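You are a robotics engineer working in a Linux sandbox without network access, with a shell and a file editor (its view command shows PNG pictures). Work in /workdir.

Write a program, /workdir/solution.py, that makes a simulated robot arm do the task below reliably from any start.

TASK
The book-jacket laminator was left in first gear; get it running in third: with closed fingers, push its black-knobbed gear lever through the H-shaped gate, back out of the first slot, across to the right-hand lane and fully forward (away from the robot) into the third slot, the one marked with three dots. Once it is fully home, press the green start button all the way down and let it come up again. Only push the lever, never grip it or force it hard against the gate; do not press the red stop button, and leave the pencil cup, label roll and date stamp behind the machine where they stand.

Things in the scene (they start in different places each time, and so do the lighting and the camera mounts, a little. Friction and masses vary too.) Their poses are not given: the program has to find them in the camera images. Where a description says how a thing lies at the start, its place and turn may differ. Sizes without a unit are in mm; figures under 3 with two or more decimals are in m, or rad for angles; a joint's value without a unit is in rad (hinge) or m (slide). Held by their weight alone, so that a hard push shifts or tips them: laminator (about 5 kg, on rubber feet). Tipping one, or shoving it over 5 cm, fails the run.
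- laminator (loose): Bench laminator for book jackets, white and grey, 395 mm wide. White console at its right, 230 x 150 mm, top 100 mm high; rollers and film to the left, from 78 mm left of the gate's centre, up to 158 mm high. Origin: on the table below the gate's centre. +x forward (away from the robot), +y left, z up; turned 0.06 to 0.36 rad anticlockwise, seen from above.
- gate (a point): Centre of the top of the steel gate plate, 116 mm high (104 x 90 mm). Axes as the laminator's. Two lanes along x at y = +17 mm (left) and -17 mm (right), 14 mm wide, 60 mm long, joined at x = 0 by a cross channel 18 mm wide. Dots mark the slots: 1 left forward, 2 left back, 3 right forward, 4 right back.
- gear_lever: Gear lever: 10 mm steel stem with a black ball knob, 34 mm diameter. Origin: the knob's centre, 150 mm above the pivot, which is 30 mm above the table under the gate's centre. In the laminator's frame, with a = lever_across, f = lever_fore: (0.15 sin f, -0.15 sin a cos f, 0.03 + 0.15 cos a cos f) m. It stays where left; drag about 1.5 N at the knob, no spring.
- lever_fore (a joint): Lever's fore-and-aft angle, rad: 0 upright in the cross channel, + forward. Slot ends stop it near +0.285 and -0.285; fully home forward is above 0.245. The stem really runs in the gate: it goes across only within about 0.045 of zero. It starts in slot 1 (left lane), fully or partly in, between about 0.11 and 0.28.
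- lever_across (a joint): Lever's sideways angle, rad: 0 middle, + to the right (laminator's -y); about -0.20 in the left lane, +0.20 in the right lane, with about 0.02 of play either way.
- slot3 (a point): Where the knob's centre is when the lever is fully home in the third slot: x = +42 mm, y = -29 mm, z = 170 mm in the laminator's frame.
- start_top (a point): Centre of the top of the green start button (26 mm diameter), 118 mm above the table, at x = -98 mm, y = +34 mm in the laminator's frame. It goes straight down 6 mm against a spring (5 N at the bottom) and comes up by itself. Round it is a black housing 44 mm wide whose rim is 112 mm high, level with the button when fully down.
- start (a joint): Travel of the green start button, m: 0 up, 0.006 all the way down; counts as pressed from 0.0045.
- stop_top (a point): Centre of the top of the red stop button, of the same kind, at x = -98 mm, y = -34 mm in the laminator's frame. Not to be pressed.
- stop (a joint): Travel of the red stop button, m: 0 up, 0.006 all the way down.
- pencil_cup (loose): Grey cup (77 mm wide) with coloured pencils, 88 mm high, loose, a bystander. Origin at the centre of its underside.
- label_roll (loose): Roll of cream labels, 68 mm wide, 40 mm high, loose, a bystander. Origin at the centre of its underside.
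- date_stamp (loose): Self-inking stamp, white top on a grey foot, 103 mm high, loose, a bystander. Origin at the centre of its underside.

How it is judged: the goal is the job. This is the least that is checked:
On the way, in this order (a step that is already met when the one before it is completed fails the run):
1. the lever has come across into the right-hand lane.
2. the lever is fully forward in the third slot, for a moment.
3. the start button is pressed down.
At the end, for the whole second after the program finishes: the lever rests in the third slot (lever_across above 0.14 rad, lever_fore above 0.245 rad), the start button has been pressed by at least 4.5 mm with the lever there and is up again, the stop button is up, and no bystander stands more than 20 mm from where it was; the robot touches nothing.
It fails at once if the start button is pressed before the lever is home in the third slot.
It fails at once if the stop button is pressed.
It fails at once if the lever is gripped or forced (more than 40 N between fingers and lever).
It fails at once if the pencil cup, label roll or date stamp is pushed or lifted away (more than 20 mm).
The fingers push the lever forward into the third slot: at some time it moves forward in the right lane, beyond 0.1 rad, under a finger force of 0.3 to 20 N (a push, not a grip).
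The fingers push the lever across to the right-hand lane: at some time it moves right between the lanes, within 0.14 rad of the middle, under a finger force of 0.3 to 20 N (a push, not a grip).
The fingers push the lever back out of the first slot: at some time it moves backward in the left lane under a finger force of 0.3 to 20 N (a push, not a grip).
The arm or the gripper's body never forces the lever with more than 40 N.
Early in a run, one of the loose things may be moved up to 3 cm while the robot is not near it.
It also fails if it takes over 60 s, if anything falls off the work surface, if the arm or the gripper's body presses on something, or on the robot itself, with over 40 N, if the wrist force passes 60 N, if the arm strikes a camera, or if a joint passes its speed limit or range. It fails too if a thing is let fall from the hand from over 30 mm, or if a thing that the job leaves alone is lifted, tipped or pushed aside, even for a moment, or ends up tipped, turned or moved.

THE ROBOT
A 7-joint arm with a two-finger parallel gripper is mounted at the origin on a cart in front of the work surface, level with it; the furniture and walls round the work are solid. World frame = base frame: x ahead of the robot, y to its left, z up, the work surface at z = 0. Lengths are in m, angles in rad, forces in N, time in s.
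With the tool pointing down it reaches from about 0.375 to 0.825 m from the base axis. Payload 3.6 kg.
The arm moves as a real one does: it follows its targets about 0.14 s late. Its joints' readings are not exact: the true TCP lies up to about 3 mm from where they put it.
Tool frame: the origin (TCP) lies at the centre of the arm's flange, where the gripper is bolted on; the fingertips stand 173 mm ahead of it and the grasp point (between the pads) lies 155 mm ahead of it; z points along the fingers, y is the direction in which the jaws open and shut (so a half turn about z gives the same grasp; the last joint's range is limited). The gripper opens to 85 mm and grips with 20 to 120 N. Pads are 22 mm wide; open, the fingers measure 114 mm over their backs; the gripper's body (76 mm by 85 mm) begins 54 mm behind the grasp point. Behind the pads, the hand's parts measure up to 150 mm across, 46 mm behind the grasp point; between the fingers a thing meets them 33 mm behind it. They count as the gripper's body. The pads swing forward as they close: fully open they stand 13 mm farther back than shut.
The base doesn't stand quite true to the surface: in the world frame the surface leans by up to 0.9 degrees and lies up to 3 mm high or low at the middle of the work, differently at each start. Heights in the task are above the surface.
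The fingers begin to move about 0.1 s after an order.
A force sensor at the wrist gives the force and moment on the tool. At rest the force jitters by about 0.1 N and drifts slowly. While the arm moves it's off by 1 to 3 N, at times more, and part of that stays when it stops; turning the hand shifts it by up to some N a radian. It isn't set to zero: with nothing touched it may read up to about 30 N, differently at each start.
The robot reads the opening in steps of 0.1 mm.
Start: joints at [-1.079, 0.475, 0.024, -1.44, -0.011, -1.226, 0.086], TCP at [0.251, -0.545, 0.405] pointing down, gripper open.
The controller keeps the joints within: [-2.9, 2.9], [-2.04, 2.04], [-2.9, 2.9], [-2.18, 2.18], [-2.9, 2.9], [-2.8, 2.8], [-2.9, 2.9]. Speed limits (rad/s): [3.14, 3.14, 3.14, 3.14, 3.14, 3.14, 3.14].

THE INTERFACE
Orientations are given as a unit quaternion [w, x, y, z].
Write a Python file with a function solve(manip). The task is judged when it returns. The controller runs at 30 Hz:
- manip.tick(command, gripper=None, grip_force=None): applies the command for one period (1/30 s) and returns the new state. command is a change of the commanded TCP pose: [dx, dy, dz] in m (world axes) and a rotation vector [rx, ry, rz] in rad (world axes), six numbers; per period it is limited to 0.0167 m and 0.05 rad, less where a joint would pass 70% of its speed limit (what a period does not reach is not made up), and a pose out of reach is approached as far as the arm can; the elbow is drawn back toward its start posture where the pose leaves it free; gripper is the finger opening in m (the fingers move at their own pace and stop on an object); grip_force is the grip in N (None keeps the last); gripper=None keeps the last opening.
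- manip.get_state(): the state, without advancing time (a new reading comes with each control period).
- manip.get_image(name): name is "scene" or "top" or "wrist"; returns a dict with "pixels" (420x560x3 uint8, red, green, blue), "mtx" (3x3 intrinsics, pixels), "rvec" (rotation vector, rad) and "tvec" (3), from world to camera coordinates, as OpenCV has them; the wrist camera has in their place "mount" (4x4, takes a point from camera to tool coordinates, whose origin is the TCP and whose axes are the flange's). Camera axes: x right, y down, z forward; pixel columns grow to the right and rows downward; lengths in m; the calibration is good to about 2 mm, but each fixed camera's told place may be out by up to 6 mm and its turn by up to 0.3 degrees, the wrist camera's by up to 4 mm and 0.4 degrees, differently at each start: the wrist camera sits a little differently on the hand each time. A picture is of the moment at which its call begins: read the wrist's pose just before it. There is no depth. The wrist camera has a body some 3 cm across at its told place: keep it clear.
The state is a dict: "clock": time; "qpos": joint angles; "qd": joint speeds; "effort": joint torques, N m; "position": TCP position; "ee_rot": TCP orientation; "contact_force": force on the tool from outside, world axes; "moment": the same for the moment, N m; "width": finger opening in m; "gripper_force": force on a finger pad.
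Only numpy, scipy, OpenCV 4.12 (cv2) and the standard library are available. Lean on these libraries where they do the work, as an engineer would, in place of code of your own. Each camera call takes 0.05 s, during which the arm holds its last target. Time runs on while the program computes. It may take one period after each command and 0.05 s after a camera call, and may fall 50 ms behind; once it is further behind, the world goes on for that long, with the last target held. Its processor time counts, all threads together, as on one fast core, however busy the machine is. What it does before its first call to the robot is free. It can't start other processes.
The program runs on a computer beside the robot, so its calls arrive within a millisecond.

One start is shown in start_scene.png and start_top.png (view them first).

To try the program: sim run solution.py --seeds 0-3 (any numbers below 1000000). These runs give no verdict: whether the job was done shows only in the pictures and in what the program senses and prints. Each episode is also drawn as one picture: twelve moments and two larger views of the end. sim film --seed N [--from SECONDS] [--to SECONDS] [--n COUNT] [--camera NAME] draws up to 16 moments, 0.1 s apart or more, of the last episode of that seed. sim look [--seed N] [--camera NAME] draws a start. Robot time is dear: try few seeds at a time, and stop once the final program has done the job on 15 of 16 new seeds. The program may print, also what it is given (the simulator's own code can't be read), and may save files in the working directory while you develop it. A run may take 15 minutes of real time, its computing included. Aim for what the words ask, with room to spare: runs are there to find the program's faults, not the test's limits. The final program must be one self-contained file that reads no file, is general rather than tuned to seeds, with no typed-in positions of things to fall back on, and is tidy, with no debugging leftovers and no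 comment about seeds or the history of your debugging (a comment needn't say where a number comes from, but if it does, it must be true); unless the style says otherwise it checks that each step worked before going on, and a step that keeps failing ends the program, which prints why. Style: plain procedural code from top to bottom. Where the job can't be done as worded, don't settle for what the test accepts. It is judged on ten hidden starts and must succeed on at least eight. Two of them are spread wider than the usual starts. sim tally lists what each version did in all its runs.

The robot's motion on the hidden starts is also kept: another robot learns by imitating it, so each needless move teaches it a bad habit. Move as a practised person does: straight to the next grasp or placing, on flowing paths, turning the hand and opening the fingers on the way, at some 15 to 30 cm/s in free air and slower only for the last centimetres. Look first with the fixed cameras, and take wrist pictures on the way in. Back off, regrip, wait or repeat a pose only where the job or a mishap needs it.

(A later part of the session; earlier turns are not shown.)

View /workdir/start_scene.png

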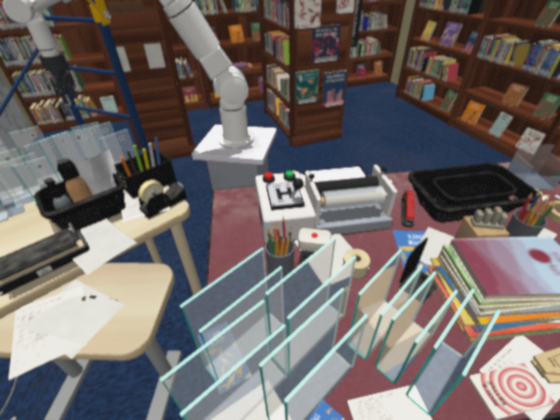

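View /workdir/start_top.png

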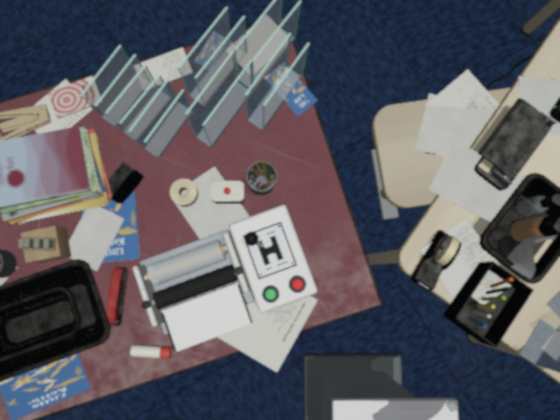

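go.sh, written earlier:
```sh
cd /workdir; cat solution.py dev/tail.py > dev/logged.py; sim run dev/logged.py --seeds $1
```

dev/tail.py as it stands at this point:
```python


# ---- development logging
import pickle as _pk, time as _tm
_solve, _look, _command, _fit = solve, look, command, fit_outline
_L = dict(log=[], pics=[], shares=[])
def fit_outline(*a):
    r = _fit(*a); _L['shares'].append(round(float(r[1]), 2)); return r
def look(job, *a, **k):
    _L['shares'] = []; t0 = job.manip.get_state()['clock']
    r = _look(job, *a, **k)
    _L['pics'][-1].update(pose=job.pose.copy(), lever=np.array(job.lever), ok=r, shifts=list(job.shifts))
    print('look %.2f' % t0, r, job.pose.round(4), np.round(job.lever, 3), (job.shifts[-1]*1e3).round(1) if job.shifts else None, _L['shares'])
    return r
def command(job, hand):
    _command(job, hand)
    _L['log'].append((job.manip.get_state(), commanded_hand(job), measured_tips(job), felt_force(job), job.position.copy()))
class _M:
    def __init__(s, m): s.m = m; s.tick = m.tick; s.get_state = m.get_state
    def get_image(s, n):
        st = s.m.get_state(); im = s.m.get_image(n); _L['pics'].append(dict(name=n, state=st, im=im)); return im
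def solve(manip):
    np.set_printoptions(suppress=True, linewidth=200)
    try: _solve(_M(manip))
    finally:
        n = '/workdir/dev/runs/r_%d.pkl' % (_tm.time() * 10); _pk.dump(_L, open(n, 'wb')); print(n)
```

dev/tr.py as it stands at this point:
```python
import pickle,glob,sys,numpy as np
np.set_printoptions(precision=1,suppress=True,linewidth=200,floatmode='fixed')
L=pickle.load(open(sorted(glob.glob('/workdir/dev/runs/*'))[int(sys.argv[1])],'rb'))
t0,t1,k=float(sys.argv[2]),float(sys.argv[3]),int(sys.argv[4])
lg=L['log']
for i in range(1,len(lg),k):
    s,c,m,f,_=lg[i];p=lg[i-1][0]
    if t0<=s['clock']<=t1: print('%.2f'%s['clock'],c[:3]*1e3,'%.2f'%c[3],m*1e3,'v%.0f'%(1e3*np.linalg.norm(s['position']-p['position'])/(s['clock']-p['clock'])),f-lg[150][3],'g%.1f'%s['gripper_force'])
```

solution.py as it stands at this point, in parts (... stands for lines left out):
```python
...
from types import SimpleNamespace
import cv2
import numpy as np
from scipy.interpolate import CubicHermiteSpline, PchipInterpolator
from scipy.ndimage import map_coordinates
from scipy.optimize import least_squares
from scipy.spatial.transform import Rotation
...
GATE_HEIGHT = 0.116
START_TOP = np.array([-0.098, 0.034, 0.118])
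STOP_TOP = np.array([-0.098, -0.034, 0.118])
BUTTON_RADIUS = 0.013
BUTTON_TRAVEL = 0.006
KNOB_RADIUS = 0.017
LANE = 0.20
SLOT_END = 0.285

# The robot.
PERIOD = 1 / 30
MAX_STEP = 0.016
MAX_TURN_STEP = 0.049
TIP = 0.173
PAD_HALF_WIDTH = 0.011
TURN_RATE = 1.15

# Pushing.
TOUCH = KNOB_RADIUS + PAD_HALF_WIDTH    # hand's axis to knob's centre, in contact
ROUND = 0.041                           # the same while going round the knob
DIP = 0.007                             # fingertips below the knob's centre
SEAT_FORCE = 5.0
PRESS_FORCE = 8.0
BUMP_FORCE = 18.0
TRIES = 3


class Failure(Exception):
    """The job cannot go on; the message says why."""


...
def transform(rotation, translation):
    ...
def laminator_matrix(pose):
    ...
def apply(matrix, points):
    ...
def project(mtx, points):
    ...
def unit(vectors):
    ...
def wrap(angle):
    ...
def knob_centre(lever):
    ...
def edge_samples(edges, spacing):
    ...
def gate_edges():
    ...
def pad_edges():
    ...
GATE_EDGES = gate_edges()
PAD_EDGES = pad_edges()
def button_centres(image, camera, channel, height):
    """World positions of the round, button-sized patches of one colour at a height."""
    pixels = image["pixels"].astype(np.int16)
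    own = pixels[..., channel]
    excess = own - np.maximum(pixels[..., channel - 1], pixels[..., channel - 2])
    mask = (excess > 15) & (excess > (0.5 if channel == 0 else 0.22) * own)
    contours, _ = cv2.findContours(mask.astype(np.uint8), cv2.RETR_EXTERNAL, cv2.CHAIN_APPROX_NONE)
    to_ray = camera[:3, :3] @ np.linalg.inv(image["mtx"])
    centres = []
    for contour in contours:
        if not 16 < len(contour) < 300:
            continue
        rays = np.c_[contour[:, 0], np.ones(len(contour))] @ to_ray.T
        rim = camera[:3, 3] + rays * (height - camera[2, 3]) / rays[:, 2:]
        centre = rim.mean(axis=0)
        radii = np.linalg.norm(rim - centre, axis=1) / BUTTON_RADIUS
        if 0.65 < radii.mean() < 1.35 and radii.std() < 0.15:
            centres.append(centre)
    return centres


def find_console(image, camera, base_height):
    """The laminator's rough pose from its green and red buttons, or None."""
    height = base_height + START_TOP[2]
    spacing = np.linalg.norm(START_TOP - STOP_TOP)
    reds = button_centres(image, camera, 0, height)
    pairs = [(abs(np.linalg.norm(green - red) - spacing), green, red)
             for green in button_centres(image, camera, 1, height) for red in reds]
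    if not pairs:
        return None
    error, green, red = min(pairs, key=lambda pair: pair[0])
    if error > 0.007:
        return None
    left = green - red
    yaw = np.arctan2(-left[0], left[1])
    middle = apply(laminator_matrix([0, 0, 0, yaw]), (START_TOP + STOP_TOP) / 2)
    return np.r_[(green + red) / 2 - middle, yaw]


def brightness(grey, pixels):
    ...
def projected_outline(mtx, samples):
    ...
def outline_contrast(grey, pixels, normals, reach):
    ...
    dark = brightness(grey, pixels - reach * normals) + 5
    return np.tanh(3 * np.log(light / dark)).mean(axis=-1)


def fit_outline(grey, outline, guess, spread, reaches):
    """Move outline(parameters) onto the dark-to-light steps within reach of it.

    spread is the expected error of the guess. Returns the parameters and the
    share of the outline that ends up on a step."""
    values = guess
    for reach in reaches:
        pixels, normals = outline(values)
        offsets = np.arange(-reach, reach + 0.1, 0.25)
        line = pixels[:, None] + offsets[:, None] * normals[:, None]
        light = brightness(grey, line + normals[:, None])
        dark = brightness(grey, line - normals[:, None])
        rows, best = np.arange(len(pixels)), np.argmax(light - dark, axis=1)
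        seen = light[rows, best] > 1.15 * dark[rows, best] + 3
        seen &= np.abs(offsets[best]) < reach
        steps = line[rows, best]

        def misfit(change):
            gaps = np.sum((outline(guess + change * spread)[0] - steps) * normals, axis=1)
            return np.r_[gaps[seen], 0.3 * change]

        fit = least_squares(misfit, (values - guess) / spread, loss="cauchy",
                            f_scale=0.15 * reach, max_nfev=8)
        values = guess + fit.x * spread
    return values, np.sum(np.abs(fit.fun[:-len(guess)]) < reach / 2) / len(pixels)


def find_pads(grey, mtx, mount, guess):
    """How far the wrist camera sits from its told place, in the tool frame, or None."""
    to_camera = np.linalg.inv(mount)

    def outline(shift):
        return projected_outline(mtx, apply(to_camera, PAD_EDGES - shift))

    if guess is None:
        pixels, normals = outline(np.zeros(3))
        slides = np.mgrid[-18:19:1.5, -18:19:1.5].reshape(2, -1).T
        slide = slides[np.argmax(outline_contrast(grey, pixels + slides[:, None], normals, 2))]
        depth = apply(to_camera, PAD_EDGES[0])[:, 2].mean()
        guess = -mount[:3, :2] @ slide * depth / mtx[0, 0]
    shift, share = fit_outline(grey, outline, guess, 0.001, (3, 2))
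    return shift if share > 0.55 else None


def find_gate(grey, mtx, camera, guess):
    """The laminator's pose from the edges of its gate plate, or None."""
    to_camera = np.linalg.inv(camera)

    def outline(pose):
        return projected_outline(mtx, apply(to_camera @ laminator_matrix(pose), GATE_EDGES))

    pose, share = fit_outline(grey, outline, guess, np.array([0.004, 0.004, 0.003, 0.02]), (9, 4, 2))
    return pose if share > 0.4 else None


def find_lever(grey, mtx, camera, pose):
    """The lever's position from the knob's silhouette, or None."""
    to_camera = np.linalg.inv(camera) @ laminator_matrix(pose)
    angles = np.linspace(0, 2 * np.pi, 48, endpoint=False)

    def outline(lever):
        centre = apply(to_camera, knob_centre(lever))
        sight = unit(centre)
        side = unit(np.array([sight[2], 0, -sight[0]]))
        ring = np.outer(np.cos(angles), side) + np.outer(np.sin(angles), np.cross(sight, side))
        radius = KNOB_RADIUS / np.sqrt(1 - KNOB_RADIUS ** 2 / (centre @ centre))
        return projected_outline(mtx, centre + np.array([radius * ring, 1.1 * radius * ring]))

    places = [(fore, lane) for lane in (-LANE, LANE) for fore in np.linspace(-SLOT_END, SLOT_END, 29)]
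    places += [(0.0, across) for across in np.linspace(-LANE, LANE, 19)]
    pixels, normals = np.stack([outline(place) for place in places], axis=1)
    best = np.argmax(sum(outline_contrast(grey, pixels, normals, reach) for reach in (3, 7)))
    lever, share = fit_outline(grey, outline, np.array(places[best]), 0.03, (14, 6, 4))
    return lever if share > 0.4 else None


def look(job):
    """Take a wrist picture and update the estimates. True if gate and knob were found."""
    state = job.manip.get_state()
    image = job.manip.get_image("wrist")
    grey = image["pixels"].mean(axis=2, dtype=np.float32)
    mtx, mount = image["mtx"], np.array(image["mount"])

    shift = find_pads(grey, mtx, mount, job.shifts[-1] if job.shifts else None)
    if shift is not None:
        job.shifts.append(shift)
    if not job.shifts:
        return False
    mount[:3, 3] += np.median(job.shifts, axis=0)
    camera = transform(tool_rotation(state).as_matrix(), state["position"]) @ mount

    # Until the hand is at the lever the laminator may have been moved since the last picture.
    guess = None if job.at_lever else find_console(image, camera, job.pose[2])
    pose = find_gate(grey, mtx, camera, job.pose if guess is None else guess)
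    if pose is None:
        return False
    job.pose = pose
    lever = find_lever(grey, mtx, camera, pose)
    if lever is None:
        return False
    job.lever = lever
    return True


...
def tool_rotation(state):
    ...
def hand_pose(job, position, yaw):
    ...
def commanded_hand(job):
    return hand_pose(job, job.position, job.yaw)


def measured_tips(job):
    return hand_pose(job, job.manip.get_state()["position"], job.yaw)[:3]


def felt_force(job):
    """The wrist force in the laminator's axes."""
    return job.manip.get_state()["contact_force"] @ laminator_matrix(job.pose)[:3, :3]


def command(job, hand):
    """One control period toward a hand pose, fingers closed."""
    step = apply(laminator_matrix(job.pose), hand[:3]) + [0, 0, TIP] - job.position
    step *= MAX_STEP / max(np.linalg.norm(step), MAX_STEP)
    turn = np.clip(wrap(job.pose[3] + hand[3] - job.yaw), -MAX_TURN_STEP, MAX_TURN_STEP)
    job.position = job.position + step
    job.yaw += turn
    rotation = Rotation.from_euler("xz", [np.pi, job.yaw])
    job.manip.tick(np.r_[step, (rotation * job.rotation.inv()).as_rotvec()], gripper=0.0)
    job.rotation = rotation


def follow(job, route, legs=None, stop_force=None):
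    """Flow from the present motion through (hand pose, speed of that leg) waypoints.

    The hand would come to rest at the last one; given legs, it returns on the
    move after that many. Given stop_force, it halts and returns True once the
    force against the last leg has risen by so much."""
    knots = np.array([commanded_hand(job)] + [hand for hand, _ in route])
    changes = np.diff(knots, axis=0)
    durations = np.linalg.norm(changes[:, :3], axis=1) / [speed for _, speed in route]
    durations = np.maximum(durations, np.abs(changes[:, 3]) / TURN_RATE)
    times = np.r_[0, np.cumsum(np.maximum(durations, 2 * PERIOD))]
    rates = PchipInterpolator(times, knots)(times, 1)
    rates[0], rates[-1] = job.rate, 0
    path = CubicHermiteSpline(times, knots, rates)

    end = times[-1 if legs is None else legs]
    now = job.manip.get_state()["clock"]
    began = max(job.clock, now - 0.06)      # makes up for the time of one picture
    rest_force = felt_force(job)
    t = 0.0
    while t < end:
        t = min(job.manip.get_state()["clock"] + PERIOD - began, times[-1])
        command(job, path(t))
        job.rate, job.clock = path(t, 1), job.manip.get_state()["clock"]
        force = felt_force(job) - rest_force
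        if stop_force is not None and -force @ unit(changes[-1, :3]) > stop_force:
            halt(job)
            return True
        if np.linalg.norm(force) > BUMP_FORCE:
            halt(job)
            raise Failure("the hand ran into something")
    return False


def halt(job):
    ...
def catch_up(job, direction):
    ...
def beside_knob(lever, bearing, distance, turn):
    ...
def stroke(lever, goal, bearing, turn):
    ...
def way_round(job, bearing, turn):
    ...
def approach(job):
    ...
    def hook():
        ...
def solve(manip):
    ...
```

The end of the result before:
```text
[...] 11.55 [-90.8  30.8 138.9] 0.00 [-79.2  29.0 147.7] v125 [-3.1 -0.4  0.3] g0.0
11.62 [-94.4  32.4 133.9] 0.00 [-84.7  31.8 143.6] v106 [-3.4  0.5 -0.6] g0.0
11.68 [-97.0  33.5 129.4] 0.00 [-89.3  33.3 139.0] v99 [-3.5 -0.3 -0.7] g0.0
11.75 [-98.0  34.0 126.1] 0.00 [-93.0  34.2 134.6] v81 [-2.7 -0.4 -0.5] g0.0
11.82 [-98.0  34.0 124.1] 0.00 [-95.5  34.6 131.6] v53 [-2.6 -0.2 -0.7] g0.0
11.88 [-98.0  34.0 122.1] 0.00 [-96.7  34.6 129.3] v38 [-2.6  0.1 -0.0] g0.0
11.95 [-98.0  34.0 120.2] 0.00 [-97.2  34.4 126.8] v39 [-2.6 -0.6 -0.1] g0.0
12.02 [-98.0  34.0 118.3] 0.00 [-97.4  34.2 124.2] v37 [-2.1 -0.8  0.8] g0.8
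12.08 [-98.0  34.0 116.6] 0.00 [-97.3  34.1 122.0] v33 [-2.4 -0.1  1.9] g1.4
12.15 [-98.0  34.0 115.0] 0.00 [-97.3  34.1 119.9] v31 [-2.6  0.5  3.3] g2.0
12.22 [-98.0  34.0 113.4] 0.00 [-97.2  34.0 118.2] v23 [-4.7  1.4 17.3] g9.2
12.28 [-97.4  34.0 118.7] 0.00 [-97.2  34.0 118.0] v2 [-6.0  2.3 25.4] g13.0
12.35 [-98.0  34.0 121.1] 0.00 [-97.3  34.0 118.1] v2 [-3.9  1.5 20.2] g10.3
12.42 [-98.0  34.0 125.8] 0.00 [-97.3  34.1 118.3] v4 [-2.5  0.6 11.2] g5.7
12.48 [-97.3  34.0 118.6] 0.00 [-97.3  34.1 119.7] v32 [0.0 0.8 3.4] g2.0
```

```bash
cd /workdir; python3 -c "
import cv2,numpy as np,pickle,glob
L=pickle.load(open(sorted(glob.glob('dev/runs/*'))[-1],'rb'))
ims=[p['im']['pixels'][:,:,::-1] for p in L['pics'][1:]]
cv2.imwrite('dev/m.png',np.vstack([np.hstack(ims[i:i+3]) for i in (0,3)]))
"; for s in $(seq 7 40); do sim look --seed $s --camera top >/dev/null; done; cat > dev/v3.py <<'E'
import sys;sys.path.insert(0,'/workdir')
import cv2,numpy as np,pickle,glob,time
import solution as S
np.set_printoptions(precision=3,suppress=True,linewidth=200)
top=pickle.load(open(glob.glob('dev/p1_*')[0],'rb'))['top']
cam=np.linalg.inv(S.transform(cv2.Rodrigues(top['rvec'])[0],top['tvec']))
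for i in range(1,41):
    top['pixels']=cv2.imread(f'pics/look_{i}.png')[:,:,::-1]
    t=time.process_time();p=S.find_console(top,cam,0);t=time.process_time()-t
    g,r=S.button_centres(top,cam,1,.118),S.button_centres(top,cam,0,.118)
    print(i,p,len(g),len(r),'%.3f'%t, None if p is None else 'r %.2f az-yaw %.2f'%(np.hypot(*p[:2]),np.arctan2(p[1],p[0])-p[3]))
E
python3 dev/v3.py
```

View /workdir/dev/m.png

```text
1 [0.476 0.364 0.    0.702] 1 2 0.008 r 0.60 az-yaw -0.05
2 [0.574 0.322 0.    0.275] 1 2 0.007 r 0.66 az-yaw 0.24
3 [0.479 0.298 0.    0.533] 1 2 0.005 r 0.56 az-yaw 0.02
4 [0.56  0.321 0.    0.422] 1 1 0.006 r 0.65 az-yaw 0.10
5 [ 0.512  0.262  0.    -0.111] 1 2 0.005 r 0.58 az-yaw 0.58
6 [0.521 0.245 0.    0.451] 1 2 0.007 r 0.58 az-yaw -0.01
7 [0.484 0.424 0.    0.696] 1 2 0.006 r 0.64 az-yaw 0.02
8 [0.454 0.383 0.    0.732] 1 1 0.008 r 0.59 az-yaw -0.03
9 [0.456 0.326 0.    0.2  ] 1 2 0.006 r 0.56 az-yaw 0.42
10 [0.517 0.223 0.    0.253] 1 1 0.007 r 0.56 az-yaw 0.15
11 [0.418 0.309 0.    0.217] 1 2 0.005 r 0.52 az-yaw 0.42
12 [ 0.519  0.367  0.    -0.136] 1 2 0.007 r 0.64 az-yaw 0.75
13 None 1 0 0.005 None
14 [0.473 0.289 0.    0.178] 1 1 0.007 r 0.55 az-yaw 0.37
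15 None 1 0 0.005 None
16 [ 0.586  0.205  0.    -0.096] 1 2 0.007 r 0.62 az-yaw 0.43
17 [0.598 0.252 0.    0.189] 1 2 0.005 r 0.65 az-yaw 0.21
18 [0.49  0.352 0.    0.065] 1 2 0.006 r 0.60 az-yaw 0.56
19 [0.52  0.342 0.    0.086] 1 1 0.005 r 0.62 az-yaw 0.50
20 None 1 0 0.007 None
21 [ 0.469  0.277  0.    -0.056] 1 1 0.005 r 0.54 az-yaw 0.59
22 [0.458 0.288 0.    0.675] 1 2 0.007 r 0.54 az-yaw -0.11
23 [0.513 0.394 0.    0.311] 1 2 0.005 r 0.65 az-yaw 0.34
24 [0.56  0.197 0.    0.403] 1 1 0.007 r 0.59 az-yaw -0.06
25 [0.576 0.269 0.    0.346] 1 1 0.005 r 0.64 az-yaw 0.09
26 [0.449 0.269 0.    0.367] 1 2 0.008 r 0.52 az-yaw 0.17
27 [0.514 0.217 0.    0.261] 1 2 0.005 r 0.56 az-yaw 0.14
28 [0.52  0.424 0.    0.534] 1 2 0.005 r 0.67 az-yaw 0.15
29 [ 0.448  0.299  0.    -0.2  ] 1 2 0.005 r 0.54 az-yaw 0.79
30 [0.605 0.24  0.    0.274] 1 2 0.007 r 0.65 az-yaw 0.10
31 None 1 1 0.007 None
32 [0.565 0.301 0.    0.505] 1 2 0.005 r 0.64 az-yaw -0.02
33 [0.525 0.309 0.    0.339] 1 1 0.006 r 0.61 az-yaw 0.19
34 None 1 0 0.006 None
35 None 1 0 0.005 None
36 [0.485 0.327 0.    0.641] 1 1 0.007 r 0.59 az-yaw -0.05
37 [0.533 0.378 0.    0.311] 1 2 0.005 r 0.65 az-yaw 0.31
38 [0.513 0.344 0.    0.413] 1 1 0.007 r 0.62 az-yaw 0.18
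39 [0.556 0.361 0.    0.239] 1 2 0.005 r 0.66 az-yaw 0.34
40 None 1 0 0.006 None
```

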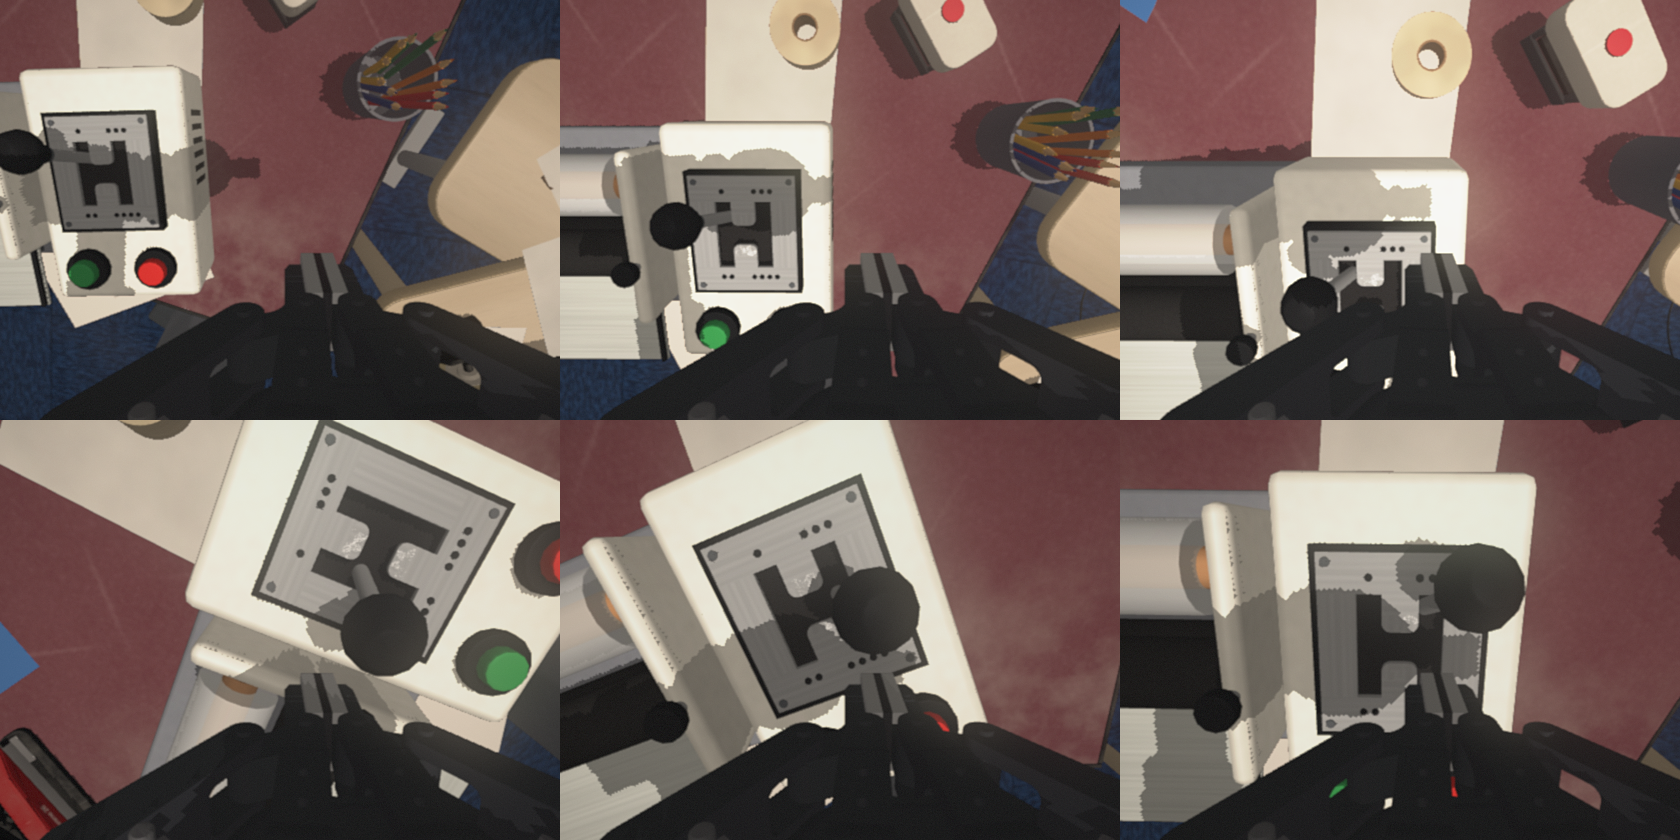

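```bash
cd /workdir; python3 -c "
import cv2,numpy as np
ims=[cv2.resize(cv2.imread(f'pics/look_{i}.png')[150:350,170:370],None,fx=2,fy=2,interpolation=cv2.INTER_CUBIC) for i in (13,15,20,31,34,35,40,29)]
cv2.imwrite('dev/m.png',np.vstack([np.hstack(ims[:4]),np.hstack(ims[4:])]))
for i in (1,5,13,15,20,31,34,35,40):
  p=cv2.imread(f'pics/look_{i}.png')[230:330,230:350,::-1].astype(int)
  for c in (0,1):
    e=p[...,c]-np.maximum(p[...,c-1],p[...,c-2]);k=np.unravel_index(e.argmax(),e.shape);print(i,p[k],end=' ')
  print()
"
```

View /workdir/dev/m.png

```text
1 [218  80  74] 1 [ 93 176 106] 
5 [206  85  78] 5 [114 197 130] 
13 [220 106 100] 13 [111 181 125] 
15 [211 112 105] 15 [125 195 138] 
20 [119  88  87] 20 [ 97 165 111] 
31 [215  92  85] 31 [102 181 119] 
34 [212 108 102] 34 [133 199 143] 
35 [208 105 101] 35 [127 187 139] 
40 [217 106 101] 40 [116 182 130]
```

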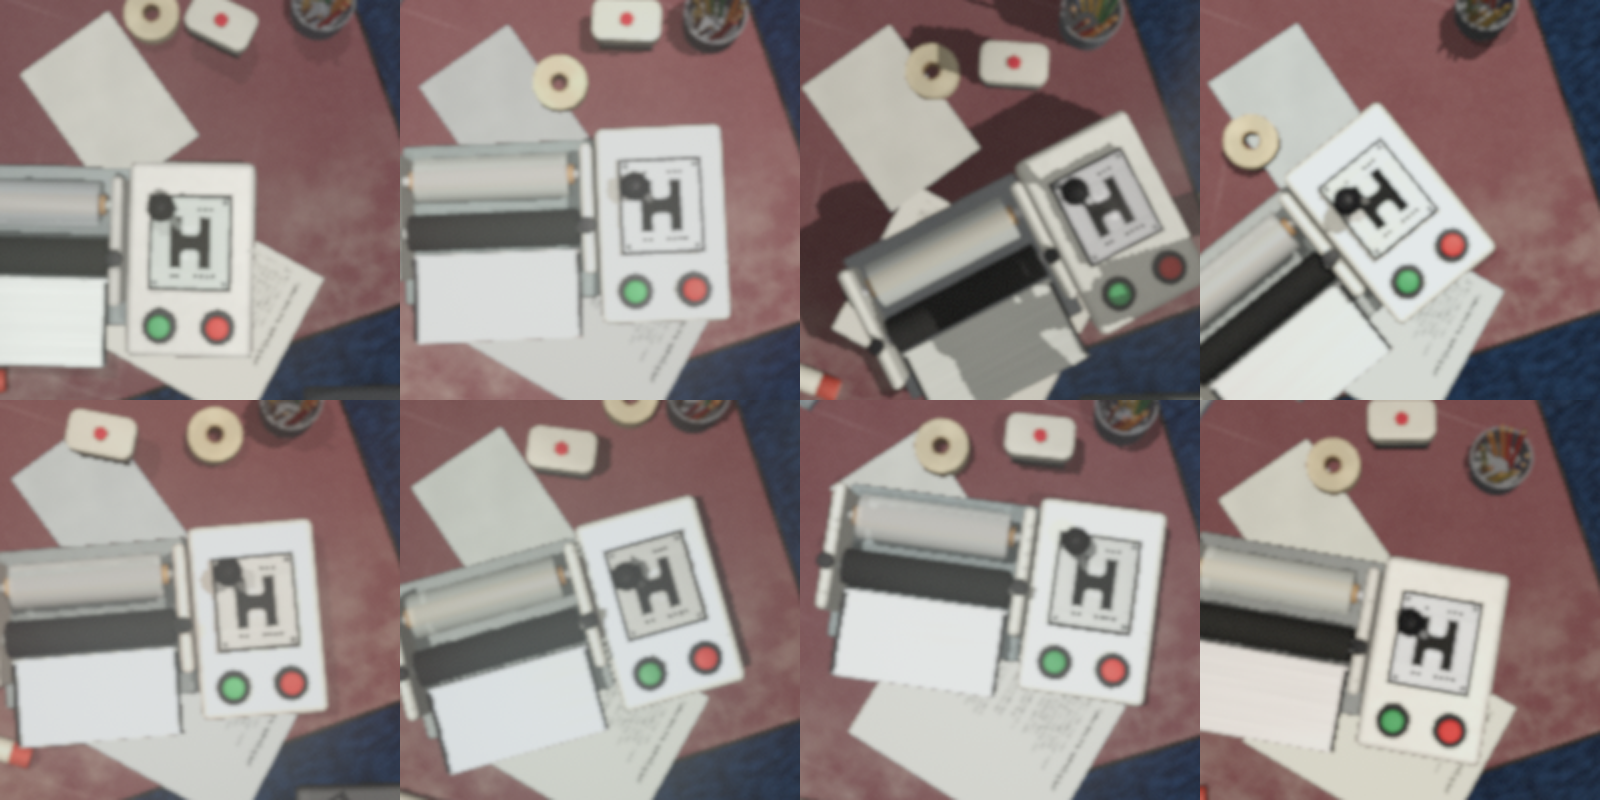

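```bash
cd /workdir; python3 - <<'E'
s=open('solution.py').read()
a=s.index("    own = pixels[..., channel]"); b=s.index("    to_ray =")
s=s[:a]+'''    excess = pixels[..., channel] - np.maximum(pixels[..., channel - 1], pixels[..., channel - 2])
    contours = []
    for level in (14, 28, 56):      # from deep shadow to full light
        mask = cv2.morphologyEx((excess > level).astype(np.uint8), cv2.MORPH_OPEN, np.ones((3, 3)))
        contours += cv2.findContours(mask, cv2.RETR_LIST, cv2.CHAIN_APPROX_NONE)[0]
'''+s[b:]
s=s.replace("for red in reds]","for red in reds\n             if green[1] > red[1]]")
s=s.replace('''Returns the parameters and the
    share of the outline that ends up on a step."""''','''Returns the parameters and, for
    each point of the outline, whether it ends up on a step."""''')
s=s.replace('''    return values, np.sum(np.abs(fit.fun[:-len(guess)]) < reach / 2) / len(pixels)''','''    gaps = np.sum((outline(values)[0] - steps) * normals, axis=1)
    return values, seen & (np.abs(gaps) < reach / 2)''')
s=s.replace("shift, share = fit","shift, matched = fit").replace("shift if share > 0.55","shift if matched.mean() > 0.55")
s=s.replace("lever, share = fit","lever, matched = fit").replace("lever if share > 0.4","lever if matched.mean() > 0.4")
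s=s.replace('''    pose, share = fit_outline(grey, outline, guess, np.array([0.004, 0.004, 0.003, 0.02]), (9, 4, 2))
    return pose if share > 0.4 else None''','''    pose, matched = fit_outline(grey, outline, guess, np.array([0.004, 0.004, 0.003, 0.02]), (9, 4, 2))
    lengthwise = GATE_EDGES[0, :, 0] == GATE_EDGES[1, :, 0]
    return pose if min(matched[lengthwise].mean(), matched[~lengthwise].mean()) > 0.35 else None''')
s=s.replace('''    # Until the hand is at the lever the laminator may have been moved since the last picture.
    guess = None if job.at_lever else find_console(image, camera, job.pose[2])
''','''    guess = find_console(image, camera, job.pose[2]) if afresh else None
''').replace('''def look(job):
    """Take a wrist picture and update the estimates. True if gate and knob were found."""''','''def look(job, afresh=False):
    """Take a wrist picture and update the estimates. True if gate and knob were found.

    afresh starts from the buttons, if they show, in case the laminator has been moved."""''')
s=s.replace('''TURN_RATE = 1.15''','''TURN_RATE = 1.25''')
s=s.replace('''SEAT_FORCE = 5.0
PRESS_FORCE = 8.0
BUMP_FORCE = 18.0
''','''CONTACT_FORCE = 0.4
SEAT_FORCE = 4.5                        # the lever has met the gate
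PRESS_FORCE = 7.0                       # the button has met its stop
BUMP_FORCE = 25.0
''')
a=s.index("def felt_force"); b=s.index("def command(job")
s=s[:a]+'''def pad_force(job):
    """The force on both pads together."""
    return 2 * job.manip.get_state()["gripper_force"]


'''+s[b:]
s=s[:s.index("def follow(")]+'''def follow(job, route, legs=None, until=None):
    """Flow from the present motion through (hand pose, speed of that leg) waypoints.

    The hand would come to rest at the last one. It returns on the move after
    the given number of legs, or with True as soon as until(pad force) holds."""
    knots = np.array([commanded_hand(job)] + [hand for hand, _ in route])
    changes = np.diff(knots, axis=0)
    durations = np.linalg.norm(changes[:, :3], axis=1) / [speed for _, speed in route]
    durations = np.maximum(durations, np.abs(changes[:, 3]) / TURN_RATE)
    times = np.r_[0, np.cumsum(np.maximum(durations, 2 * PERIOD))]
    rates = PchipInterpolator(times, knots)(times, 1)
    rates[0], rates[-1] = job.rate, 0
    path = CubicHermiteSpline(times, knots, rates)

    state = job.manip.get_state()
    rest_force = state["contact_force"]
    began = max(job.clock, state["clock"] - 0.06)   # makes up for the time of one picture
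    t = 0.0
    while t < times[-1 if legs is None else legs]:
        t = min(state["clock"] + PERIOD - began, times[-1])
        state = command(job, path(t), path(t, 1))
        if np.linalg.norm(state["contact_force"] - rest_force) > BUMP_FORCE:
            halt(job)
            raise Failure("the hand ran into something")
        if until is not None and until(pad_force(job)):
            return True
    return False


def halt(job):
    """Bring the target back to where the lagging arm is."""
    command(job, np.r_[measured_tips(job), commanded_hand(job)[3]])


def catch_up(job, direction, until=None):
    """Let the lagging arm finish its move in a direction."""
    target = commanded_hand(job)
    for _ in range(9):
        if (target[:3] - measured_tips(job)) @ direction < 0.0015:
            return
        if until is not None and until(pad_force(job)):
            return
        command(job, target)


# ----------------------------------------------------------------- the job

def next_push(lever):
    """The push that the lever needs next, or None if it is home in the third slot.

    bearing is the side of the knob that the hand pushes from."""
    fore, across = lever
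    if across > 0.165 or (across > 0.1 and abs(fore) > 0.08):
        if fore > 0.26:
            return None
        return SimpleNamespace(name="forward into the third slot", bearing=np.pi, turn=0.0,
                               goal=np.array([SLOT_END + 0.02, across]), last_speed=0.014)
    if abs(fore) < 0.035:
        return SimpleNamespace(name="across to the right lane", bearing=np.pi / 2, turn=-np.pi / 2,
                               goal=np.array([fore, LANE]), last_speed=0.025)
    return SimpleNamespace(name="to the cross channel", bearing=0.0 if fore > 0 else np.pi, turn=0.0,
                           goal=np.array([0.0, across]), last_speed=0.025)


def beside_knob(lever, bearing, distance, turn, rise=0.0):
    """The hand pose at a bearing and distance from the knob, rise above pushing height."""
    offset = [distance * np.cos(bearing), distance * np.sin(bearing), rise - DIP]
    return np.r_[knob_centre(lever) + offset, turn]


def way_round(job, push):
    """Waypoints that circle the knob to the side of a push, turning and sinking on the way."""
    hand = commanded_hand(job)
    x, y, z = hand[:3] - knob_centre(job.lever)
    bearing, distance, rise = np.arctan2(y, x), np.hypot(x, y), z + DIP
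    sweep = wrap(push.bearing - bearing)
    count = max(round(abs(sweep) / 0.55), int(distance > 0.05 or rise > 0.015))
    route = []
    for share in (np.arange(count) + 0.6) / (count + 0.05):
        waypoint = beside_knob(job.lever, bearing + share * sweep,
                               ROUND + (1 - share) * max(0, distance - ROUND),
                               hand[3] + share * (push.turn - hand[3]), (1 - share) * rise)
        route.append((waypoint, min(0.2, 0.08 + 2 * (1 - share) * abs(rise))))
    return route


def stroke(job, push):
    """Waypoints that meet the knob and take it to the goal, slowly at the very end."""
    back = job.lever - push.goal
    near_goal = push.goal + back * min(0.5, 0.04 / np.linalg.norm(back))
    return [(beside_knob(job.lever, push.bearing, TOUCH + 0.005, push.turn), 0.06),
            (beside_knob(near_goal, push.bearing, TOUCH, push.turn), 0.07),
            (beside_knob(push.goal, push.bearing, TOUCH, push.turn), push.last_speed)]


def way_to_button():
    """Waypoints from behind the knob to the top of the start button."""
    return [((-0.02, -0.015, 0.165, 0), 0.10),
            ((-0.08, 0.026, 0.147, 0), 0.17),
            (np.r_[START_TOP + [0, 0, 0.010], 0], 0.10),
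            (np.r_[START_TOP - [0, 0, 0.012], 0], 0.025)]


def survey(job):
    """After a mishap or a useless picture, rise to where the whole console shows."""
    for y in (-0.09, -0.06, -0.12):
        hand = commanded_hand(job)
        above = np.r_[hand[:2], max(hand[2], 0.23), hand[3]]
        follow(job, [(above, 0.15), ((-0.03, y, 0.28, 0), 0.15)])
        if look(job, afresh=True):
            return
    raise Failure("the wrist camera cannot find the gate and the knob")


def locate_console(job):
    for _ in range(TRIES):
        image = job.manip.get_image("top")
        to_camera = transform(Rotation.from_rotvec(image["rvec"]).as_matrix(), image["tvec"])
        job.pose = find_console(image, np.linalg.inv(to_camera), 0.0)
        if job.pose is not None:
            job.clock = job.manip.get_state()["clock"]
            return
    raise Failure("the top camera cannot find the console's buttons")


def approach(job):
    """Fly in from the console's right, closing the fingers and looking on the way."""
    views = [((-0.015, -0.150, 0.295, 0), 0.28),
             ((0.015, -0.080, 0.255, 0), 0.22),
             ((0.045, -0.025, 0.215, 0), 0.17),
             ((0.075, 0.010, 0.185, 0), 0.12)]

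    # The transit rises over the clutter and bows out to stay within the arm's reach.
    start, arrival = commanded_hand(job), np.array(views[0][0])
    base = hand_pose(job, np.zeros(3), 0)[:2]
    transit = []
    for share, speed in ((0.12, 0.17), (0.35, 0.28), (0.68, 0.28)):
        hand = start + share * (arrival - start)
        hand[2] = start[2] + min(1, 2 * share) * (0.32 - start[2])
        hand[:2] = base + unit(hand[:2] - base) * max(np.linalg.norm(hand[:2] - base), 0.46)
        transit.append((hand, speed))

    follow(job, transit + views, legs=len(transit) + 1)
    look(job, afresh=True)
    follow(job, views[1:], legs=1)
    look(job, afresh=True)
    follow(job, views[2:], legs=1)
    if not look(job):
        survey(job)


def shift_lever(job):
    """Push the lever through the gate, checking each push on the way to the next move."""
    def seated(force):
        return force > SEAT_FORCE

    made = []
    while (push := next_push(job.lever)) is not None:
        if made.count(push.name) == TRIES:
            raise Failure(f"the lever will not go {push.name}")
        made.append(push.name)
        if follow(job, way_round(job, push) + stroke(job, push), until=seated):
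            halt(job)
        else:
            catch_up(job, -np.array([np.cos(push.bearing), np.sin(push.bearing), 0]), until=seated)

        job.lever = push.goal
        coming = next_push(job.lever)
        if coming is None:
            follow(job, way_to_button(), legs=1)
        else:
            circle = way_round(job, coming)
            follow(job, circle + stroke(job, coming), legs=len(circle))
        if not look(job):
            survey(job)


def press_start(job):
    """Press the start button to its stop and let it up. True if it was felt to do both."""
    def at_height(z):
        return np.r_[START_TOP[:2], z, 0]

    if not follow(job, way_to_button()[1:], until=lambda force: force > CONTACT_FORCE):
        return False
    top = measured_tips(job)[2]
    creep = min(top - BUTTON_TRAVEL + 0.0005, commanded_hand(job)[2] - 0.0005)
    at_stop = follow(job, [(at_height(creep), 0.015), (at_height(creep - 0.005), 0.006)],
                     until=lambda force: force > PRESS_FORCE)
    bottom = measured_tips(job)[2]
    halt(job)

    lift = [(at_height(top), 0.03), (at_height(top + 0.04), 0.10)]
    follow(job, lift, until=lambda force: force < CONTACT_FORCE)
    released = measured_tips(job)[2]
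    follow(job, lift[1:])
    catch_up(job, np.array([0, 0, 1]))
    return at_stop and top - bottom > 0.0045 and released > top - 0.0015


def solve(manip):
    state = manip.get_state()
    rotation = tool_rotation(state)
    forward = rotation.apply([1, 0, 0])
    job = SimpleNamespace(
        manip=manip,
        position=np.array(state["position"]), rotation=rotation,    # the flange's target
        yaw=np.arctan2(forward[1], forward[0]),
        rate=np.zeros(4), clock=state["clock"],                     # of the last command
        pose=None, lever=None, shifts=[])                           # from the cameras
    try:
        locate_console(job)
        approach(job)
        for _ in range(TRIES):
            shift_lever(job)
            if press_start(job):
                print("Done: the lever is in third and the start button has been pressed.")
                return
            survey(job)
        raise Failure("the start button was not felt to go down and come up again")
    except Failure as failure:
        print(f"Stopped: {failure}.")
'''
s=s.replace('''def command(job, hand):
    """One control period toward a hand pose, fingers closed."""''','''def command(job, hand, rate=(0, 0, 0, 0)):
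    """One control period toward a hand pose, fingers closed. Returns the new state."""''')
s=s.replace('''    job.manip.tick(np.r_[step, (rotation * job.rotation.inv()).as_rotvec()], gripper=0.0)
    job.rotation = rotation
''','''    state = job.manip.tick(np.r_[step, (rotation * job.rotation.inv()).as_rotvec()], gripper=0.0)
    job.rotation, job.rate, job.clock = rotation, rate, state["clock"]
    return state
''')
open('solution.py','w').write(s)
t=open('dev/tail.py').read()
t=t.replace("float(r[1])","float(r[1].mean())").replace("def command(job, hand):\n    _command(job, hand)","def command(job, *a):\n    st = _command(job, *a)").replace("felt_force(job), job.position.copy()))","st['contact_force'] @ laminator_matrix(job.pose)[:3, :3], job.position.copy()))\n    return st").replace("np.round(job.lever, 3)","None if job.lever is None else np.round(job.lever, 3)")
open('dev/tail.py','w').write(t)
E
python3 dev/v3.py | awk '{printf "%s | ", $0; if(NR%2==0)print ""}'
cat > dev/st.py <<'E'
import pickle,glob,sys,numpy as np
np.set_printoptions(precision=1,suppress=True,linewidth=200,floatmode='fixed')
for fn in sorted(glob.glob('/workdir/dev/runs/*'))[-int(sys.argv[1]):]:
    L=pickle.load(open(fn,'rb'));lg=L['log']
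    t=np.array([l[0]['clock'] for l in lg]);g=2*np.array([l[0]['gripper_force'] for l in lg]);m=np.array([l[2] for l in lg])*1e3
    on=np.r_[0,g>0.3,0];e=np.flatnonzero(np.diff(on)).reshape(-1,2)
    print(fn[-16:],'T %.1f'%t[-1],'shift',np.median(L['pics'][-1]['shifts'],0)*1e3,'maxgap %.3f'%np.diff(t).max(),'q7 %.2f'%max(l[0]['qpos'][6] for l in lg))
    for a,b in e:
        k=a+g[a:b].argmax()
        print('   %.2f-%.2f'%(t[a],t[b-1]),m[a],'->',m[b-1],'min',m[a:b].min(0),'max',m[a:b].max(0),'F med %.1f peak %.1f'%(np.median(g[a:b]),g[k]))
E
bash dev/go.sh 13,20,29,31; python3 dev/st.py 4
```

```text
1 [0.476 0.364 0.    0.713] 3 6 0.010 r 0.60 az-yaw -0.06 | 2 [0.574 0.322 0.    0.271] 3 8 0.008 r 0.66 az-yaw 0.24 | 
3 [0.479 0.298 0.    0.537] 3 11 0.008 r 0.56 az-yaw 0.02 | 4 [0.56  0.32  0.    0.414] 3 7 0.008 r 0.65 az-yaw 0.11 | 
5 [ 0.512  0.261  0.    -0.119] 3 8 0.008 r 0.57 az-yaw 0.59 | 6 [0.52  0.247 0.    0.464] 2 8 0.008 r 0.58 az-yaw -0.02 | 
7 [0.484 0.424 0.    0.696] 3 6 0.008 r 0.64 az-yaw 0.02 | 8 [0.454 0.383 0.    0.73 ] 3 9 0.008 r 0.59 az-yaw -0.03 | 
9 [0.456 0.326 0.    0.199] 3 7 0.008 r 0.56 az-yaw 0.42 | 10 [0.517 0.222 0.    0.242] 2 7 0.008 r 0.56 az-yaw 0.16 | 
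11 [0.418 0.309 0.    0.214] 3 7 0.008 r 0.52 az-yaw 0.42 | 12 [ 0.519  0.366  0.    -0.146] 3 10 0.008 r 0.63 az-yaw 0.76 | 
13 [ 0.449  0.352  0.    -0.046] 2 10 0.007 r 0.57 az-yaw 0.71 | 14 [0.473 0.288 0.    0.172] 3 10 0.008 r 0.55 az-yaw 0.38 | 
15 [0.49  0.266 0.    0.007] 2 9 0.008 r 0.56 az-yaw 0.49 | 16 [ 0.585  0.204  0.    -0.099] 3 9 0.008 r 0.62 az-yaw 0.43 | 
17 [0.597 0.253 0.    0.199] 3 10 0.008 r 0.65 az-yaw 0.20 | 18 [0.489 0.352 0.    0.061] 3 10 0.008 r 0.60 az-yaw 0.56 | 
19 [0.519 0.341 0.    0.086] 2 9 0.008 r 0.62 az-yaw 0.50 | 20 [0.491 0.214 0.    0.434] 2 8 0.008 r 0.54 az-yaw -0.02 | 
21 [ 0.469  0.276  0.    -0.06 ] 2 10 0.008 r 0.54 az-yaw 0.59 | 22 [0.459 0.287 0.    0.672] 3 8 0.008 r 0.54 az-yaw -0.11 | 
23 [0.513 0.394 0.    0.303] 3 9 0.009 r 0.65 az-yaw 0.35 | 24 [0.56  0.197 0.    0.405] 3 7 0.008 r 0.59 az-yaw -0.07 | 
25 [0.575 0.27  0.    0.363] 2 7 0.008 r 0.64 az-yaw 0.08 | 26 [0.449 0.267 0.    0.351] 2 9 0.008 r 0.52 az-yaw 0.19 | 
27 [0.514 0.217 0.    0.267] 3 7 0.008 r 0.56 az-yaw 0.13 | 28 [0.521 0.423 0.    0.532] 2 7 0.009 r 0.67 az-yaw 0.15 | 
29 [ 0.448  0.299  0.    -0.192] 3 9 0.009 r 0.54 az-yaw 0.78 | 30 [0.605 0.239 0.    0.269] 2 8 0.008 r 0.65 az-yaw 0.11 | 
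31 [0.502 0.366 0.    0.66 ] 3 7 0.007 r 0.62 az-yaw -0.03 | 32 [0.565 0.301 0.    0.504] 3 9 0.008 r 0.64 az-yaw -0.01 | 
33 [0.525 0.309 0.    0.344] 3 9 0.008 r 0.61 az-yaw 0.19 | 34 [0.495 0.276 0.    0.078] 2 7 0.008 r 0.57 az-yaw 0.43 | 
35 [0.515 0.275 0.    0.258] 2 11 0.008 r 0.58 az-yaw 0.23 | 36 [0.485 0.327 0.    0.643] 3 8 0.008 r 0.59 az-yaw -0.05 | 
37 [0.533 0.378 0.    0.31 ] 3 8 0.009 r 0.65 az-yaw 0.31 | 38 [0.513 0.344 0.    0.41 ] 2 8 0.008 r 0.62 az-yaw 0.18 | 
39 [0.556 0.361 0.    0.245] 3 9 0.008 r 0.66 az-yaw 0.33 | 40 [ 0.516  0.228  0.    -0.157] 2 7 0.008 r 0.56 az-yaw 0.57 | 
seed 13: ran (13.95 s)
  peaks (forces smoothed over 0.04 s; joint_speed as a share of its limit): {'wrist_N': 10.42, 'joint_speed': 0.41}
  printed:
    look 3.18 True [ 0.4541  0.36    0.0003 -0.034 ] [ 0.269 -0.213] [ 1.6 -2.4  3.9] [0.65, 0.92, 0.6]
    look 3.57 True [ 0.4546  0.3597  0.0014 -0.0357] [ 0.271 -0.215] [ 1.6 -2.4  3.9] [0.69, 0.8, 0.83]
    look 3.98 True [ 0.4558  0.3597  0.0012 -0.0307] [ 0.267 -0.226] [ 1.5 -2.3  4. ] [0.77, 0.63, 0.67]
    look 6.93 True [ 0.4551  0.3591  0.0017 -0.0388] [ 0.027 -0.22 ] [ 1.6 -2.4  3.9] [0.62, 0.72, 0.56]
    look 9.35 True [ 0.4549  0.3599  0.0004 -0.0355] [0.025 0.201] [ 1.5 -2.3  4. ] [0.75, 0.67, 0.83]
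    look 10.70 True [ 0.4552  0.36    0.0006 -0.0366] [0.286 0.202] [ 1.7 -2.4  3.6] [0.65, 0.57, 0.67]
    Done: the lever is in third and the start button has been pressed.
    /workdir/dev/runs/r_17992250089.pkl
seed 20: ran (13.68 s)
  peaks (forces smoothed over 0.04 s; joint_speed as a share of its limit): {'wrist_N': 13.17, 'joint_speed': 0.43}
  printed:
    look 2.68 True [0.5035 0.2038 0.003  0.46  ] [ 0.226 -0.222] [ 2.7 -1.   0.7] [0.63, 0.78, 0.52]
    look 3.10 True [0.5039 0.2029 0.0026 0.4603] [ 0.226 -0.203] [ 0.7 -0.4  4.2] [0.6, 0.82, 0.83]
    look 3.55 True [0.5048 0.2034 0.0017 0.4554] [ 0.222 -0.217] [ 1.8 -0.7  2.1] [0.83, 0.68, 0.77]
    look 6.27 True [0.5058 0.2025 0.001  0.458 ] [-0.    -0.208] [ 0.4 -0.3  4.7] [0.87, 0.68, 0.56]
    look 8.72 True [0.5045 0.203  0.0002 0.4596] [0.002 0.195] [ 1.3 -0.6  3.1] [0.63, 0.69, 0.88]
    look 10.27 True [0.505  0.2033 0.001  0.4581] [0.281 0.193] [ 1.7 -0.7  2.3] [0.79, 0.6, 0.81]
    Done: the lever is in third and the start button has been pressed.
    /workdir/dev/runs/r_17992250079.pkl
seed 29: ran (13.55 s)
  peaks (forces smoothed over 0.04 s; joint_speed as a share of its limit): {'wrist_N': 10.03, 'joint_speed': 0.41}
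  printed:
    look 2.98 True [ 0.4842  0.3048  0.0045 -0.1581] [-0.001  0.199] [ 5.7 -1.4  0.1] [0.6, 0.72, 0.52]
    look 3.37 True [ 0.4859  0.3034  0.0024 -0.1662] [ 0.102 -0.219] [ 2.5 -0.3  6.1] [0.79, 0.69, 0.58]
    look 3.82 True [ 0.4855  0.303  -0.0007 -0.1653] [ 0.1   -0.218] [ 2.4 -0.3  6.2] [0.85, 0.47, 0.52]
    look 6.27 True [ 0.4846  0.3026 -0.0011 -0.161 ] [ 0.005 -0.234] [ 2.3 -0.2  6.4] [0.94, 0.57, 0.44]
    look 8.78 True [ 0.4833  0.3029 -0.0018 -0.147 ] [0.015 0.19 ] [ 2.5 -0.3  6. ] [0.94, 0.6, 0.77]
    look 10.23 True [ 0.4838  0.3031 -0.0005 -0.1571] [0.282 0.194] [ 2.9 -0.4  5. ] [0.88, 0.5, 0.46]
    Done: the lever is in third and the start button has been pressed.
    /workdir/dev/runs/r_17992250110.pkl
seed 31: ran (14.52 s)
  peaks (forces smoothed over 0.04 s; joint_speed as a share of its limit): {'wrist_N': 15.24, 'joint_speed': 0.42}
  printed:
    look 3.38 True [ 0.513   0.3571 -0.0017  0.6946] [ 0.113 -0.207] [ 0.3 -3.6  0.3] [0.79, 0.84, 0.85]
    look 3.77 True [ 0.5134  0.3569 -0.0008  0.6864] [ 0.112 -0.209] [ 0.4 -3.7  0.1] [0.79, 0.79, 0.96]
    look 4.22 True [0.5138 0.3574 0.0008 0.6792] [ 0.111 -0.207] [ 0.6 -3.8 -0.3] [0.79, 0.63, 0.79]
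    look 6.60 True [0.5148 0.3559 0.0024 0.6852] [-0.003 -0.204] [ 0.7 -3.8 -0.6] [0.71, 0.72, 0.54]
    look 9.28 True [0.5142 0.3571 0.001  0.688 ] [-0.007  0.188] [-0.2 -3.4  1.6] [0.75, 0.74, 0.69]
    look 10.97 True [0.5137 0.3575 0.0015 0.6887] [0.275 0.19 ] [-0.2 -3.4  1.7] [0.69, 0.54, 0.69]
    Done: the lever is in third and the start button has been pressed.
    /workdir/dev/runs/r_17992250088.pkl
seed 13 drawn, picture: /workdir/pics/film_7_13.png
seed 20 drawn, picture: /workdir/pics/film_7_20.png
seed 29 drawn, picture: /workdir/pics/film_7_29.png
seed 31 drawn, picture: /workdir/pics/film_7_31.png
4 run
_17992250079.pkl T 12.4 shift [ 1.5 -0.7  2.7] maxgap 0.083 q7 1.60
   4.67-5.33 [ 59.4  31.9 164.8] -> [ 27.2  33.6 170.2] min [ 27.1  31.9 164.8] max [ 59.4  33.6 170.2] F med 1.8 peak 2.2
   6.75-7.78 [ -1.6  58.9 170.0] -> [ -2.5  -1.0 170.5] min [ -2.5  -1.3 170.0] max [ -0.9  58.9 171.1] F med 1.6 peak 2.4
   9.17-10.03 [-25.8 -33.5 171.1] -> [ 13.9 -27.1 164.1] min [-25.8 -33.5 164.1] max [ 14.3 -27.0 171.1] F med 1.6 peak 6.2
   11.32-11.92 [-99.0  33.5 121.7] -> [-99.6  32.8 120.4] min [-99.6  32.8 115.9] max [-98.8  33.5 121.7] F med 4.6 peak 14.4
_17992250088.pkl T 13.2 shift [ 0.3 -3.6  0.2] maxgap 0.083 q7 1.60
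   5.20-5.67 [ 42.9  33.9 167.0] -> [ 24.8  32.3 170.6] min [ 24.6  32.3 167.0] max [ 42.9  33.9 170.6] F med 1.5 peak 1.7
   7.05-8.32 [ -4.3  59.7 170.5] -> [ -5.2   0.2 170.2] min [ -5.2  -0.3 170.2] max [ -4.3  59.7 171.3] F med 1.5 peak 2.5
   9.73-10.73 [-30.3 -33.4 171.4] -> [ 12.1 -25.4 164.1] min [-30.3 -33.4 164.1] max [ 12.5 -25.4 171.4] F med 1.6 peak 5.7
   12.08-12.82 [-101.8   34.3  119.5] -> [-102.7   34.0  119.0] min [-102.7   33.5  113.0] max [-101.7   34.3  119.5] F med 4.5 peak 16.7
_17992250089.pkl T 12.7 shift [ 1.6 -2.4  3.9] maxgap 0.083 q7 2.34
   5.20-6.00 [ 64.0  31.5 164.9] -> [ 29.6  33.0 171.5] min [ 29.0  30.1 164.9] max [ 64.0  33.0 171.5] F med 1.9 peak 2.3
   7.35-8.38 [ -0.3  62.7 170.2] -> [  4.6  -1.4 171.9] min [ -0.3  -1.7 170.2] max [  5.2  62.7 172.6] F med 1.6 peak 2.6
   9.70-10.53 [-25.6 -33.0 172.2] -> [ 12.8 -29.4 166.2] min [-25.6 -33.1 165.9] max [ 14.1 -29.4 172.2] F med 1.6 peak 8.4
   11.72-12.28 [-96.8  33.2 123.5] -> [-97.0  33.0 124.4] min [-97.0  32.8 118.4] max [-96.8  33.2 124.4] F med 4.5 peak 11.2
_17992250110.pkl T 12.2 shift [ 2.5 -0.3  6.1] maxgap 0.083 q7 2.37
   4.90-5.33 [ 41.4  33.9 169.5] -> [ 28.6  33.8 172.5] min [ 28.1  33.5 169.5] max [ 41.4  33.9 172.5] F med 1.7 peak 1.9
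   6.78-7.82 [ -3.5  60.0 171.3] -> [  0.5  -0.5 172.7] min [ -3.5  -0.8 171.3] max [  1.2  60.0 173.7] F med 1.6 peak 2.5
   9.17-10.03 [-25.1 -31.2 173.4] -> [ 13.3 -25.7 167.2] min [-25.1 -31.7 166.7] max [ 14.1 -25.7 173.4] F med 1.5 peak 5.4
   11.28-11.88 [-97.5  34.4 122.9] -> [-97.5  34.4 122.2] min [-97.6  34.2 117.5] max [-97.4  34.4 122.9] F med 4.5 peak 10.8
```

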